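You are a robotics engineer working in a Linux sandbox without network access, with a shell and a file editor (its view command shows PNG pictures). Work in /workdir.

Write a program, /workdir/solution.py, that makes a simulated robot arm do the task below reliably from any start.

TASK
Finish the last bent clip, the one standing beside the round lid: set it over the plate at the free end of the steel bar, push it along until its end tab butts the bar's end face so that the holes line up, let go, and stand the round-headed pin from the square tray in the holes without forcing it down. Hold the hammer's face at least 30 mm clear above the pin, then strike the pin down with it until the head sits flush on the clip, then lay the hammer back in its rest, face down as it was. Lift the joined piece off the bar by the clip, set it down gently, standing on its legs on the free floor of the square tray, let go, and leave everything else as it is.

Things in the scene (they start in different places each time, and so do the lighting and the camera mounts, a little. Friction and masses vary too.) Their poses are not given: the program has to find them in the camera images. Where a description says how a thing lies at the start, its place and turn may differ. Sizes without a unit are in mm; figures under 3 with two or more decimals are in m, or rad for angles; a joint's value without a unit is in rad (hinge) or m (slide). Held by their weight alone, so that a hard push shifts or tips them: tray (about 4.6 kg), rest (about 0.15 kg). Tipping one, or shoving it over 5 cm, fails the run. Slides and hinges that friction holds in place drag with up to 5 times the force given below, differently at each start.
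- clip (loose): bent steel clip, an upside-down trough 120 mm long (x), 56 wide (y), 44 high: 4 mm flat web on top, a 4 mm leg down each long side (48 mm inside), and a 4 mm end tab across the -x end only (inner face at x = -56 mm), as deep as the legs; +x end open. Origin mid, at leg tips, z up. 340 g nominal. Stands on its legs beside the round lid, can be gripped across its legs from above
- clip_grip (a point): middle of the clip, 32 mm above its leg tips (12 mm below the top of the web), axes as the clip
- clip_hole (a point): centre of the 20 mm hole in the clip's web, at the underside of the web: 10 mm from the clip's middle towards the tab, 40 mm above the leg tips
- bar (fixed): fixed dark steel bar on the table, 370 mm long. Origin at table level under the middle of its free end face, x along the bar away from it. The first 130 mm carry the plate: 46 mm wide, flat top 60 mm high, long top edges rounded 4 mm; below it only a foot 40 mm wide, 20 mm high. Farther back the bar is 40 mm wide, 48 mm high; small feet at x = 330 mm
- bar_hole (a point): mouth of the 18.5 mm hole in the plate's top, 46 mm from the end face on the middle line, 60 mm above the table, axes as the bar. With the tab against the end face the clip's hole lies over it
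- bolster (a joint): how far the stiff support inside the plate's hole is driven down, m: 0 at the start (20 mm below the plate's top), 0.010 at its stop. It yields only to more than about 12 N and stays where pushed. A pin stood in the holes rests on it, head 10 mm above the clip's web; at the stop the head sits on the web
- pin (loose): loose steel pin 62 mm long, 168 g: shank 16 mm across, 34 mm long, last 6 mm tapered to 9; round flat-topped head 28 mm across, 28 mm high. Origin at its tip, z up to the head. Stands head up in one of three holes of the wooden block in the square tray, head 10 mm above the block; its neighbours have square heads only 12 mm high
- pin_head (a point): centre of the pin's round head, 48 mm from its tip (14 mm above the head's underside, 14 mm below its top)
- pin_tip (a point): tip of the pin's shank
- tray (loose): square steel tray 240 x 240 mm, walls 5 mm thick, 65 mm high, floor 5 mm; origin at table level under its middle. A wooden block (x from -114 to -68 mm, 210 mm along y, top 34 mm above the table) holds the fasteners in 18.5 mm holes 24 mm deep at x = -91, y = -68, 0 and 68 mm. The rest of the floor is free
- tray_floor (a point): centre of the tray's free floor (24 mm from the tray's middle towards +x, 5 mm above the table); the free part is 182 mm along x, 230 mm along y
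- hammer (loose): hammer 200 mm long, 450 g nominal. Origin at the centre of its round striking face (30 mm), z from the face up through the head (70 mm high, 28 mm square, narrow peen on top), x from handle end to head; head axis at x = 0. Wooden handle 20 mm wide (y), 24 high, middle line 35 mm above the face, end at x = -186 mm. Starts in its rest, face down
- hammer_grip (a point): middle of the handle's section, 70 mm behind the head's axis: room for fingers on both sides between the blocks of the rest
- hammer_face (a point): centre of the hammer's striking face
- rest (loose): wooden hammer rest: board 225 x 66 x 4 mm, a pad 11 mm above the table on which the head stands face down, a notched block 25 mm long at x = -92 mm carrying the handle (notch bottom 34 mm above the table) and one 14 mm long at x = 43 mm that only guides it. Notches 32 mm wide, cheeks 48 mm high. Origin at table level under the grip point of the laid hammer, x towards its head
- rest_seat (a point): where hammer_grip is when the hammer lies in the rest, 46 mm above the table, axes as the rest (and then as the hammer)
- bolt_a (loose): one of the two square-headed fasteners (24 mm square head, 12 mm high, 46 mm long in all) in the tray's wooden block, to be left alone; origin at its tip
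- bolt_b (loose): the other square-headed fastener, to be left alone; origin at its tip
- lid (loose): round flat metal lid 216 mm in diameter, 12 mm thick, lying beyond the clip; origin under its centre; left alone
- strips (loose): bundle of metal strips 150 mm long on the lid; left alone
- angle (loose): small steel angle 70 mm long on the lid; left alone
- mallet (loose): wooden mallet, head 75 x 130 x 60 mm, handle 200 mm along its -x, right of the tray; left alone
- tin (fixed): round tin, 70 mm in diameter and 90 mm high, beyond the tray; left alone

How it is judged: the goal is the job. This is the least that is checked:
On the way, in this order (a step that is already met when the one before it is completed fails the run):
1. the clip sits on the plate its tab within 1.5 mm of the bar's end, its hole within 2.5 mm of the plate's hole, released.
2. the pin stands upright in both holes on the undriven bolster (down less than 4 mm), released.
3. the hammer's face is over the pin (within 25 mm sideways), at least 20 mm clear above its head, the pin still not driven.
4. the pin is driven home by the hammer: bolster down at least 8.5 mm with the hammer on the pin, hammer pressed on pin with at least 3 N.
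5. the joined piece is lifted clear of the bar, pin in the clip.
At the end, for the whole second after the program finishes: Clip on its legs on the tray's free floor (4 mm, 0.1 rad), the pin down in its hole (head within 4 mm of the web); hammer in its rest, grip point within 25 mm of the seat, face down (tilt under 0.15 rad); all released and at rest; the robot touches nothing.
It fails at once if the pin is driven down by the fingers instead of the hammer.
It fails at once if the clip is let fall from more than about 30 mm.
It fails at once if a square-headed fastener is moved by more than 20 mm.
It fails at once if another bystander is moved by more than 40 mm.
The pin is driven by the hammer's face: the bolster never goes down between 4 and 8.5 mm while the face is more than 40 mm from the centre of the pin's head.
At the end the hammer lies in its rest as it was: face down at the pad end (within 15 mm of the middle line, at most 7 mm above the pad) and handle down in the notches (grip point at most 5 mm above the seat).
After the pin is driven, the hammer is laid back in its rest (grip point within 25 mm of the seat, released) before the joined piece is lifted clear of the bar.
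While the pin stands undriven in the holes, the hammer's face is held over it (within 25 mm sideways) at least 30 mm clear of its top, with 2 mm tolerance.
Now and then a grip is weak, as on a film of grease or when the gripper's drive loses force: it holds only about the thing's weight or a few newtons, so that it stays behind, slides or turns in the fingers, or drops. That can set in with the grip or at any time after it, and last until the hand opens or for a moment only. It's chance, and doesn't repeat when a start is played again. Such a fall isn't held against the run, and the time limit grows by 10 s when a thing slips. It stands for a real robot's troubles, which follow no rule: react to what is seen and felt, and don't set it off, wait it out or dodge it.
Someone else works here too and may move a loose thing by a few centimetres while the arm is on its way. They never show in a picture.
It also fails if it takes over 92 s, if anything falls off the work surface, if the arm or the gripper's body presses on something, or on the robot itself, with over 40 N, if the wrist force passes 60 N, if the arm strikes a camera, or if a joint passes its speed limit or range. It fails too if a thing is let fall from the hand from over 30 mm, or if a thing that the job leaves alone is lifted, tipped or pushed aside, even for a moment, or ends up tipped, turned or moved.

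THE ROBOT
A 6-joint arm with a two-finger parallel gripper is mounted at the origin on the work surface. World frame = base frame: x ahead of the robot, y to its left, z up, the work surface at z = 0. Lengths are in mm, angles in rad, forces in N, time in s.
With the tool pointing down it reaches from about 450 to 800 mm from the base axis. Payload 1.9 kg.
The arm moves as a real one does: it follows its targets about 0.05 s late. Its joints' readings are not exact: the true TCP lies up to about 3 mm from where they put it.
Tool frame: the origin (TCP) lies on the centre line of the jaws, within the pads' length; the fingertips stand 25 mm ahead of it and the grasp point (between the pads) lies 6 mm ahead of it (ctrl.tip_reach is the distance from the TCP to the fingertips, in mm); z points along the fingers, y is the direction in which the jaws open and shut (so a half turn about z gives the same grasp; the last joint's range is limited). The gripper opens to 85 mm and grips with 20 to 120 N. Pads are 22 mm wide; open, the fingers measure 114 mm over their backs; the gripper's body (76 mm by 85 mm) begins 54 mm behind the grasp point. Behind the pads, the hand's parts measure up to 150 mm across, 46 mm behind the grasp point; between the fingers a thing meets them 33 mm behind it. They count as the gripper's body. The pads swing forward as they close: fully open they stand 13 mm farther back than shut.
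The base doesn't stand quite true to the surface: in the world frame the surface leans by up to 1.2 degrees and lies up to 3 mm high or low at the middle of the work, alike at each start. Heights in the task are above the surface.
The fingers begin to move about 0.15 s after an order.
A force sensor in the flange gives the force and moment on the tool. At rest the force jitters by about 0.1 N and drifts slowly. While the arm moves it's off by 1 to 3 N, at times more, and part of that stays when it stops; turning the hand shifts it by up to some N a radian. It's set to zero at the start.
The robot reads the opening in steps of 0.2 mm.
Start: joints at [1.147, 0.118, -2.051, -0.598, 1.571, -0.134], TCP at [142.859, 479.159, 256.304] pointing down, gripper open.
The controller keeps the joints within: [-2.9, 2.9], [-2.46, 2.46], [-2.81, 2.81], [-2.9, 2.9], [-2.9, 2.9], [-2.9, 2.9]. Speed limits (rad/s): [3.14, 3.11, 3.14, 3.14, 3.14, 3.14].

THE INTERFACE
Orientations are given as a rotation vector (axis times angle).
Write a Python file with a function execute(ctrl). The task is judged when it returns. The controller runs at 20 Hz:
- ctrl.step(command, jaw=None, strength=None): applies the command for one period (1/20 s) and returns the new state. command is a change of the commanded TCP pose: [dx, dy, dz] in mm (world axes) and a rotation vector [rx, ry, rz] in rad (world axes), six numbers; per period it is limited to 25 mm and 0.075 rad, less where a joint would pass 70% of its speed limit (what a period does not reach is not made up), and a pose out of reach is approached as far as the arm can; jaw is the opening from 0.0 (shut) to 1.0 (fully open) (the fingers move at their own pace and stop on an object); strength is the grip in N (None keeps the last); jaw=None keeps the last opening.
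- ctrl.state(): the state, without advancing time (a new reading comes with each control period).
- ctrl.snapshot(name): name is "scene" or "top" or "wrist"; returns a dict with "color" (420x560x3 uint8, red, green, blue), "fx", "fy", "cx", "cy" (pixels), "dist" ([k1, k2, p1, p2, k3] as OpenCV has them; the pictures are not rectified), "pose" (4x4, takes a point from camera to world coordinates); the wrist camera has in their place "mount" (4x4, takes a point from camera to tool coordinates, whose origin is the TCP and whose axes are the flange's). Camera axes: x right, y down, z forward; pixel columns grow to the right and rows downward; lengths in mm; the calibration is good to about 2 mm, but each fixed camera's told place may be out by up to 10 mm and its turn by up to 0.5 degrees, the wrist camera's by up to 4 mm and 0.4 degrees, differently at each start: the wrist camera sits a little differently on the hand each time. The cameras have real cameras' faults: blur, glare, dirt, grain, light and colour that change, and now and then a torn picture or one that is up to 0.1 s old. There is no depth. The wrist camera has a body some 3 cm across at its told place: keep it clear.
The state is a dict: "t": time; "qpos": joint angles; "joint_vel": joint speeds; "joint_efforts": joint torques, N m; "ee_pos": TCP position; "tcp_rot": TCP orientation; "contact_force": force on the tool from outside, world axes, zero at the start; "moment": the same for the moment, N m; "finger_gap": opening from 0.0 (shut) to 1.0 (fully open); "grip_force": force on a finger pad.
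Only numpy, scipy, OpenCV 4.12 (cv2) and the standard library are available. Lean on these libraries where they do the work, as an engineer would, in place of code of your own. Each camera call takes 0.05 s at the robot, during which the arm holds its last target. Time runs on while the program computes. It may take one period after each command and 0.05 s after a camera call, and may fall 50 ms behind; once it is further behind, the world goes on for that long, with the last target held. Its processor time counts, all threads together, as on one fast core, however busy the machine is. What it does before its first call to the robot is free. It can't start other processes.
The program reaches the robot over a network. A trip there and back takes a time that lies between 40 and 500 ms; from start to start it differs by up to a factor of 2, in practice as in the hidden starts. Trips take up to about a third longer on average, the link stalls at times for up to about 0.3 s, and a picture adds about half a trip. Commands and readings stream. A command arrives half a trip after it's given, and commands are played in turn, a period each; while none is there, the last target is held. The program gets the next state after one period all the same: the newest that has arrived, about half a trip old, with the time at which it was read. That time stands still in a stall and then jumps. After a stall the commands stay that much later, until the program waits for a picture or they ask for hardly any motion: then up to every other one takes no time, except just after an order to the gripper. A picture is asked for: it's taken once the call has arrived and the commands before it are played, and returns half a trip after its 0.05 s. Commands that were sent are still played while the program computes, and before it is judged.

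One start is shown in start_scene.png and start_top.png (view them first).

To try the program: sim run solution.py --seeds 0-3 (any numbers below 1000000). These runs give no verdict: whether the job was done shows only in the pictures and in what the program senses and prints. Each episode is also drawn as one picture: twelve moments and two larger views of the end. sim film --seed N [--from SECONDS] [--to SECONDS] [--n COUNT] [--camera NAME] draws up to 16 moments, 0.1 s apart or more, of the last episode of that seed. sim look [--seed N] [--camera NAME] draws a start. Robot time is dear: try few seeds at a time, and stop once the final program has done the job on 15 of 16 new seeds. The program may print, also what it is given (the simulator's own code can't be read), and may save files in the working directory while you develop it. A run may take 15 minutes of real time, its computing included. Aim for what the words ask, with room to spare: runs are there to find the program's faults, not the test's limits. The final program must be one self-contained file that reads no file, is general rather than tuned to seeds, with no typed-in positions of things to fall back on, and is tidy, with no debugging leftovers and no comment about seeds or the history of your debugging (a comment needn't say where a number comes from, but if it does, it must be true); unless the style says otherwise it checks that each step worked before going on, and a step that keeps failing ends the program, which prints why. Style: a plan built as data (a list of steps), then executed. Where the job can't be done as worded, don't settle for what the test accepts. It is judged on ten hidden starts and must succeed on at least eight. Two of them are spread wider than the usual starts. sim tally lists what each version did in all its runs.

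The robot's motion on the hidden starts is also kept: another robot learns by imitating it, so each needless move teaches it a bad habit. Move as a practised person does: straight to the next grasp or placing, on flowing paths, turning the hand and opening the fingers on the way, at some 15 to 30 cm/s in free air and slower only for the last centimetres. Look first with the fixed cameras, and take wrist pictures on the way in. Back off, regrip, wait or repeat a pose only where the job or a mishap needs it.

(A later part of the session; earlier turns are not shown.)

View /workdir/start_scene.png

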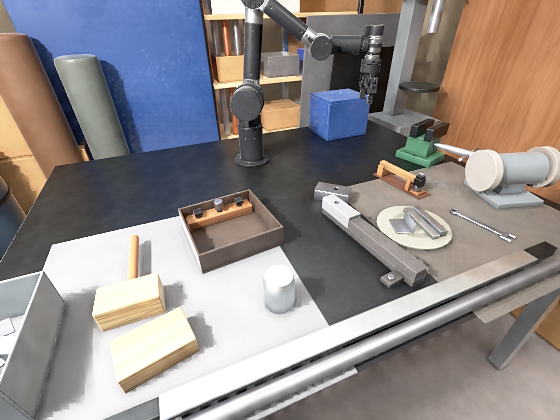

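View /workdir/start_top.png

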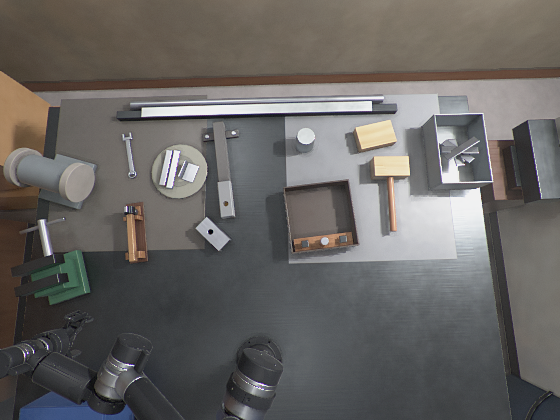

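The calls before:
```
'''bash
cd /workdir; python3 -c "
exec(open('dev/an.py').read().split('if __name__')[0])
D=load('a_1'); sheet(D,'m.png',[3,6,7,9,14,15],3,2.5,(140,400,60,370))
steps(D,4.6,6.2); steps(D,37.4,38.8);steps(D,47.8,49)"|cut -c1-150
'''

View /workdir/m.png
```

```text
4.64 [390.76 282.55  44.75] [0.78 0.21 3.07] F [-8.26 10.73  0.66] M [ 0.04  0.05 -0.22] gap 75.9 gf 0 pick_clip/move/tick
4.69 [390.76 282.55  44.37] [0.65 0.14 1.64] F [-8.52 10.91 -0.16] M [ 0.04  0.03 -0.22] gap 75.9 gf 0 pick_clip/move/tick
4.74 [390.76 282.55  44.28] [0.58 0.11 0.7 ] F [-8.03 11.32 -0.2 ] M [ 0.05  0.04 -0.21] gap 75.9 gf 0 pick_clip/move/tick
4.79 [390.76 282.55  44.28] [0.65 0.12 0.43] F [-8.52 11.6   0.4 ] M [ 0.05  0.05 -0.22] gap 75.9 gf 0 pick_clip/grip/tick
4.83 [390.76 282.55  44.28] [0.71 0.17 0.51] F [-8.33 11.58  0.87] M [ 0.05  0.05 -0.22] gap 75.9 gf 0 pick_clip/grip/tick
4.89 [390.76 282.55  44.28] [0.74 0.19 0.55] F [-8.32 11.69  0.66] M [ 0.03  0.05 -0.21] gap 75.9 gf 0 pick_clip/grip/tick
4.94 [390.76 282.55  44.28] [0.75 0.19 0.55] F [-7.85 11.59  0.66] M [ 0.05  0.05 -0.21] gap 75.9 gf 0 pick_clip/grip/tick
4.99 [390.76 282.55  44.28] [0.75 0.18 0.55] F [-8.49 11.06  0.48] M [ 0.06  0.04 -0.2 ] gap 72.6 gf 0 pick_clip/grip/tick
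5.03 [390.76 282.55  44.28] [0.75 0.2  0.56] F [-8.31 11.33  0.6 ] M [ 0.04  0.06 -0.22] gap 66.8 gf 0 pick_clip/grip/tick
5.09 [390.76 282.55  44.28] [0.76 0.19 0.56] F [-8.38 11.13  0.98] M [ 0.05  0.06 -0.2 ] gap 58.5 gf 0 pick_clip/grip/tick
5.13 [390.76 282.55  44.28] [0.99 0.2  0.8 ] F [-7.91 11.7   9.93] M [ 0.01 -0.31 -0.21] gap 55.0 gf 46 pick_clip/grip/tick
5.19 [390.76 282.55  44.28] [1.04 0.16 0.86] F [-7.6  12.11  1.26] M [ 0.12 -0.13 -0.19] gap 55.0 gf 45 pick_clip/grip/tick
5.23 [390.76 282.55  44.28] [1.02 0.14 0.86] F [-7.31 12.33  2.25] M [ 0.08 -0.2  -0.22] gap 55.0 gf 45 pick_clip/grip/tick
5.29 [390.76 282.55  44.57] [0.99 0.13 0.54] F [-7.44 12.22  2.84] M [ 0.09 -0.2  -0.22] gap 55.0 gf 45 fit_clip/move/tick
5.33 [390.76 282.55  45.45] [ 0.97  0.13 -0.33] F [-7.2  12.57  3.32] M [ 0.12 -0.23 -0.22] gap 55.0 gf 45 fit_clip/move/tick
5.39 [390.76 282.55  47.2 ] [ 0.95  0.1  -2.08] F [-6.96 12.44  3.6 ] M [ 0.12 -0.27 -0.21] gap 55.0 gf 45 fit_clip/move/tick
5.43 [390.76 282.55  50.12] [ 0.72 -0.01 -4.93] F [-7.65 11.48 -2.58] M [ 0.08  0.01 -0.22] gap 55.0 gf 44 fit_clip/move/tick
5.49 [390.76 282.55  54.2 ] [-0.19 -0.51 -8.59] F [-8.08 11.33 -4.16] M [ 0.04  0.05 -0.22] gap 55.0 gf 44 fit_clip/move/tick
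5.54 [390.76 282.55  59.45] [ -0.74  -0.79 -11.96] F [-7.45 11.37 -4.21] M [ 0.04  0.04 -0.21] gap 55.0 gf 44 fit_clip/move/tick
5.59 [390.76 282.56  65.57] [ -0.79  -0.82 -14.35] F [-8.86 11.65 -4.75] M [ 0.05  0.05 -0.22] gap 55.0 gf 44 fit_clip/move/tick
5.64 [390.75 282.56  72.28] [ -0.58  -0.73 -15.8 ] F [-8.13 11.19 -4.74] M [ 0.07  0.04 -0.22] gap 55.0 gf 44 fit_clip/move/tick
5.69 [390.75 282.56  79.28] [ -0.37  -0.62 -16.55] F [-8.5  11.   -4.34] M [ 0.06  0.03 -0.23] gap 55.0 gf 44 fit_clip/move/tick
5.72 [390.86 282.44  86.08] [ -0.41  -0.44 -18.8 ] F [-8.37 11.49 -3.89] M [ 0.06  0.02 -0.21] gap 55.0 gf 44 fit_clip/move/tick
5.79 [391.25 282.    92.41] [ -1.02  -0.14 -15.75] F [-8.32 11.2  -3.97] M [ 0.06  0.03 -0.21] gap 55.0 gf 44 fit_clip/move/tick
5.84 [392.06 281.08  97.98] [ -2.28   0.55 -14.39] F [-8.11 11.18 -3.19] M [ 0.07  0.04 -0.21] gap 55.0 gf 44 fit_clip/move/tick
5.89 [393.45 279.48 102.52] [ -4.3    1.83 -12.55] F [-9.01 11.59 -4.07] M [ 0.06  0.05 -0.22] gap 55.0 gf 44 fit_clip/move/tick
5.94 [395.48 277.16 105.94] [ -6.37   3.72 -10.15] F [-9.54 11.46 -3.42] M [ 0.09  0.11 -0.21] gap 55.0 gf 44 fit_clip/move/tick
5.99 [398.14 274.12 108.25] [-8.01  5.81 -7.27] F [-10.64  11.    -2.91] M [ 0.11  0.1  -0.22] gap 55.0 gf 44 fit_clip/move/tick
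6.03 [401.31 270.48 109.65] [-9.66  8.06 -5.15] F [-8.98 10.54 -1.91] M [ 0.1   0.08 -0.2 ] gap 55.0 gf 44 fit_clip/move/tick
6.09 [404.85 266.43 110.41] [-10.34   9.16  -2.47] F [-9.23 11.9  -3.22] M [ 0.12  0.07 -0.21] gap 55.0 gf 44 fit_clip/move/tick
6.14 [408.59 262.15 110.82] [-11.06  10.05  -1.23] F [-9.79 11.41 -3.19] M [ 0.1   0.06 -0.21] gap 55.0 gf 44 fit_clip/move/tick
6.19 [412.38 257.81 111.15] [-11.5   10.42  -0.86] F [-9.92 11.49 -3.55] M [ 0.09  0.06 -0.21] gap 55.0 gf 44 fit_clip/move/tick
37.42 [371.17 439.71  59.37] [0.16 0.58 1.8 ] F [-4.88 -0.48 -4.55] M [-0.07  0.13  0.  ] gap 18.1 gf 117 lay_hammer/touch/tick
37.47 [371.16 439.71  59.07] [0.13 0.54 1.76] F [-5.06 -0.92 -4.34] M [-0.07  0.13 -0.02] gap 18.1 gf 117 lay_hammer/touch/tick
37.52 [371.16 439.71  58.77] [0.07 0.47 1.58] F [-4.95 -0.53 -4.62] M [-0.08  0.15 -0.  ] gap 18.1 gf 117 lay_hammer/touch/tick
37.58 [371.15 439.71  58.47] [0.04 0.45 1.51] F [-5.02 -0.86 -4.83] M [-0.07  0.14 -0.  ] gap 18.1 gf 117 lay_hammer/touch/tick
37.62 [371.15 439.71  58.17] [0.02 0.4  1.47] F [-4.86 -0.55 -4.54] M [-0.07  0.13 -0.01] gap 18.1 gf 117 lay_hammer/touch/tick
37.67 [371.14 439.71  57.87] [-0.    0.4   1.38] F [-4.89 -0.6  -4.7 ] M [-0.08  0.14 -0.01] gap 18.1 gf 117 lay_hammer/touch/tick
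37.71 [371.14 439.71  57.57] [-0.02  0.37  1.43] F [-5.41 -0.68 -4.77] M [-0.07  0.12 -0.  ] gap 18.1 gf 117 lay_hammer/touch/tick
37.77 [371.13 439.71  57.27] [-0.03  0.36  1.3 ] F [-4.93 -0.7  -4.61] M [-0.07  0.13 -0.  ] gap 18.1 gf 117 lay_hammer/touch/tick
37.81 [371.13 439.72  56.97] [-0.04  0.36  1.39] F [-4.91 -0.6  -4.19] M [-0.06  0.13 -0.01] gap 18.1 gf 117 lay_hammer/touch/tick
37.88 [371.12 439.72  56.67] [-0.03  0.35  1.29] F [-5.46 -0.78 -4.61] M [-0.06  0.13  0.  ] gap 18.1 gf 117 lay_hammer/touch/tick
37.92 [371.12 439.72  56.37] [-0.04  0.35  1.26] F [-5.36 -0.2  -4.31] M [-0.06  0.13  0.  ] gap 18.1 gf 117 lay_hammer/touch/tick
37.98 [371.11 439.72  56.09] [-0.03  0.33  1.26] F [-5.43 -0.28 -3.59] M [-0.08  0.13  0.01] gap 18.1 gf 117 lay_hammer/touch/tick
38.02 [371.11 439.72  55.83] [0.06 0.41 1.38] F [-5.78 -1.02 -1.87] M [-0.09  0.09 -0.01] gap 18.1 gf 117 lay_hammer/touch/tick
38.08 [371.11 439.72  55.62] [0.15 0.49 1.5 ] F [-5.93 -0.89 -0.65] M [-0.09  0.08 -0.01] gap 18.1 gf 118 lay_hammer/touch/tick
38.12 [371.11 439.72  56.91] [0.21 0.53 0.08] F [-6.42 -1.17  0.88] M [-0.1   0.08 -0.01] gap 18.1 gf 118 lay_hammer/touch/tick
38.17 [371.11 439.72  56.91] [ 0.25  0.58 -0.01] F [-6.76 -1.15  2.56] M [-0.11  0.06 -0.02] gap 18.1 gf 118 lay_hammer/release/tick
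38.23 [371.11 439.72  56.91] [0.26 0.6  0.  ] F [-5.93 -1.07  1.78] M [-0.11  0.05 -0.02] gap 18.1 gf 118 lay_hammer/release/tick
38.27 [371.11 439.72  56.91] [ 0.25  0.59 -0.02] F [-5.74 -1.23  2.  ] M [-0.1   0.04 -0.01] gap 18.1 gf 118 lay_hammer/release/tick
38.33 [371.11 439.72  56.91] [ 0.27  0.59 -0.01] F [-5.97 -1.43  1.7 ] M [-0.1   0.04 -0.02] gap 18.1 gf 118 lay_hammer/release/tick
38.38 [371.11 439.72  56.91] [ 0.24  0.56 -0.06] F [-4.96 -1.09 -0.23] M [-0.06  0.03 -0.01] gap 20.6 gf 0 lay_hammer/release/tick
38.42 [371.11 439.72  56.91] [ 0.2   0.51 -0.12] F [-4.56 -1.04 -0.28] M [-0.02  0.02 -0.01] gap 27.8 gf 0 lay_hammer/release/tick
38.46 [371.11 439.72  57.2 ] [ 0.11  0.44 -0.53] F [-4.83 -0.51  0.34] M [-0.01  0.02 -0.  ] gap 32.8 gf 0 lay_hammer/move/tick
38.52 [371.13 439.72  58.07] [-0.05  0.31 -1.62] F [-4.96 -0.66  0.38] M [-0.01  0.02  0.  ] gap 42.6 gf 0 lay_hammer/move/tick
38.58 [371.15 439.71  59.82] [-0.15  0.26 -3.28] F [-4.57 -0.4   0.13] M [-0.01  0.02  0.01] gap 47.7 gf 0 lay_hammer/move/tick
38.62 [371.2  439.7   62.74] [-0.22  0.22 -5.62] F [-4.63 -0.63 -0.24] M [-0.01 -0.   -0.01] gap 47.9 gf 0 lay_hammer/move/tick
38.67 [371.26 439.68  66.82] [-0.36  0.19 -8.47] F [-4.72 -0.25 -0.12] M [-0.01  0.01 -0.  ] gap 47.9 gf 0 lay_hammer/move/tick
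38.73 [371.35 439.66  72.07] [ -0.48   0.16 -11.43] F [-5.43 -0.53  0.07] M [-0.    0.01  0.01] gap 47.9 gf 0 lay_hammer/move/tick
38.77 [371.44 439.63  78.2 ] [ -0.64   0.17 -14.01] F [-5.04 -0.33 -0.25] M [ 0.    0.02 -0.  ] gap 47.9 gf 0 lay_hammer/move/tick
47.80 [ 497.89 -211.18   57.72] [0.47 0.16 1.82] F [-7.19  0.1  -4.54] M [-0.01  0.03 -0.03] gap 54.3 gf 64 et_down_piece/touch/tick
47.87 [ 497.88 -211.18   57.42] [0.48 0.17 1.8 ] F [-7.59  0.33 -4.34] M [-0.01  0.03 -0.02] gap 54.3 gf 64 et_down_piece/touch/tick
47.92 [ 497.88 -211.18   57.12] [0.4  0.19 1.69] F [-7.38  0.27 -4.55] M [-0.01  0.03 -0.03] gap 54.3 gf 64 et_down_piece/touch/tick
47.97 [ 497.88 -211.18   56.82] [0.34 0.24 1.58] F [-7.38  0.31 -4.86] M [-0.01  0.02 -0.01] gap 54.3 gf 64 et_down_piece/touch/tick
48.02 [ 497.88 -211.18   56.52] [0.29 0.26 1.47] F [-7.02  0.69 -4.39] M [-0.01  0.03 -0.03] gap 54.3 gf 64 et_down_piece/touch/tick
48.06 [ 497.88 -211.18   56.22] [0.23 0.26 1.43] F [-7.13  0.25 -4.1 ] M [-0.01  0.02 -0.03] gap 54.3 gf 64 et_down_piece/touch/tick
48.12 [ 497.88 -211.18   55.92] [0.16 0.19 1.32] F [-7.32  0.24 -4.17] M [-0.01  0.02 -0.01] gap 54.3 gf 64 et_down_piece/touch/tick
48.17 [ 497.88 -211.18   55.62] [0.15 0.22 1.27] F [-7.24  0.08 -4.1 ] M [ 0.    0.02 -0.02] gap 54.3 gf 64 et_down_piece/touch/tick
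48.22 [ 497.88 -211.18   55.32] [0.12 0.23 1.24] F [-6.59  0.17 -4.43] M [-0.01  0.02 -0.03] gap 54.3 gf 64 et_down_piece/touch/tick
48.27 [ 497.88 -211.18   55.02] [0.11 0.23 1.23] F [-7.33 -0.01 -3.8 ] M [-0.02  0.03 -0.03] gap 54.3 gf 64 et_down_piece/touch/tick
48.32 [ 497.88 -211.18   54.72] [0.25 0.13 1.47] F [-7.8   0.69 -0.65] M [ 0.    0.12 -0.04] gap 54.3 gf 65 et_down_piece/touch/tick
48.36 [ 497.88 -211.18   55.98] [0.38 0.07 0.19] F [-8.82  1.43  2.57] M [ 0.04  0.27 -0.05] gap 54.3 gf 65 et_down_piece/touch/tick
48.41 [ 497.88 -211.18   55.98] [ 0.5  -0.01  0.17] F [-9.05  1.29  5.87] M [ 0.2   0.41 -0.02] gap 54.3 gf 65 _down_piece/release/tick
48.46 [ 497.88 -211.18   55.98] [ 0.51 -0.01  0.17] F [-8.81  1.38  4.89] M [ 0.17  0.37 -0.03] gap 54.3 gf 65 _down_piece/release/tick
48.52 [ 497.88 -211.18   55.98] [ 0.52 -0.01  0.18] F [-8.87  1.73  5.05] M [ 0.17  0.37 -0.03] gap 54.3 gf 65 _down_piece/release/tick
48.57 [ 497.88 -211.18   55.98] [ 0.51 -0.01  0.18] F [-9.11  1.09  5.  ] M [ 0.17  0.37 -0.03] gap 54.3 gf 65 _down_piece/release/tick
48.62 [ 497.88 -211.18   55.98] [0.38 0.07 0.  ] F [-7.41  0.28  0.69] M [-0.02  0.03 -0.02] gap 57.8 gf 0 _down_piece/release/tick
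48.67 [ 497.88 -211.18   55.98] [ 0.27  0.13 -0.13] F [-7.88  0.39  1.22] M [-0.01  0.02 -0.02] gap 64.8 gf 0 _down_piece/release/tick
48.72 [ 497.88 -211.18   56.28] [ 0.15  0.2  -0.58] F [-7.63  0.43  0.68] M [-0.01  0.02 -0.02] gap 71.9 gf 0 set_down_piece/move/tick
48.77 [ 497.88 -211.18   57.15] [ 0.04  0.26 -1.57] F [-7.66  0.89  0.58] M [-0.01  0.05 -0.02] gap 75.8 gf 0 set_down_piece/move/tick
48.82 [ 497.88 -211.18   58.9 ] [-0.04  0.31 -3.15] F [-7.61  0.5   0.31] M [-0.01  0.03 -0.04] gap 75.9 gf 0 set_down_piece/move/tick
48.85 [ 497.89 -211.18   61.82] [-0.08  0.31 -5.69] F [-7.52  0.34  0.58] M [-0.    0.02 -0.03] gap 75.9 gf 0 set_down_piece/move/tick
48.92 [ 497.9  -211.18   65.9 ] [-0.12  0.35 -8.06] F [-7.42  0.16  0.09] M [-0.    0.03 -0.03] gap 75.9 gf 0 set_down_piece/move/tick
48.96 [ 497.91 -211.18   71.15] [ -0.16   0.37 -11.34] F [-7.63 -0.56 -0.11] M [ 0.    0.04 -0.05] gap 75.9 gf 0 set_down_piece/move/tick
```

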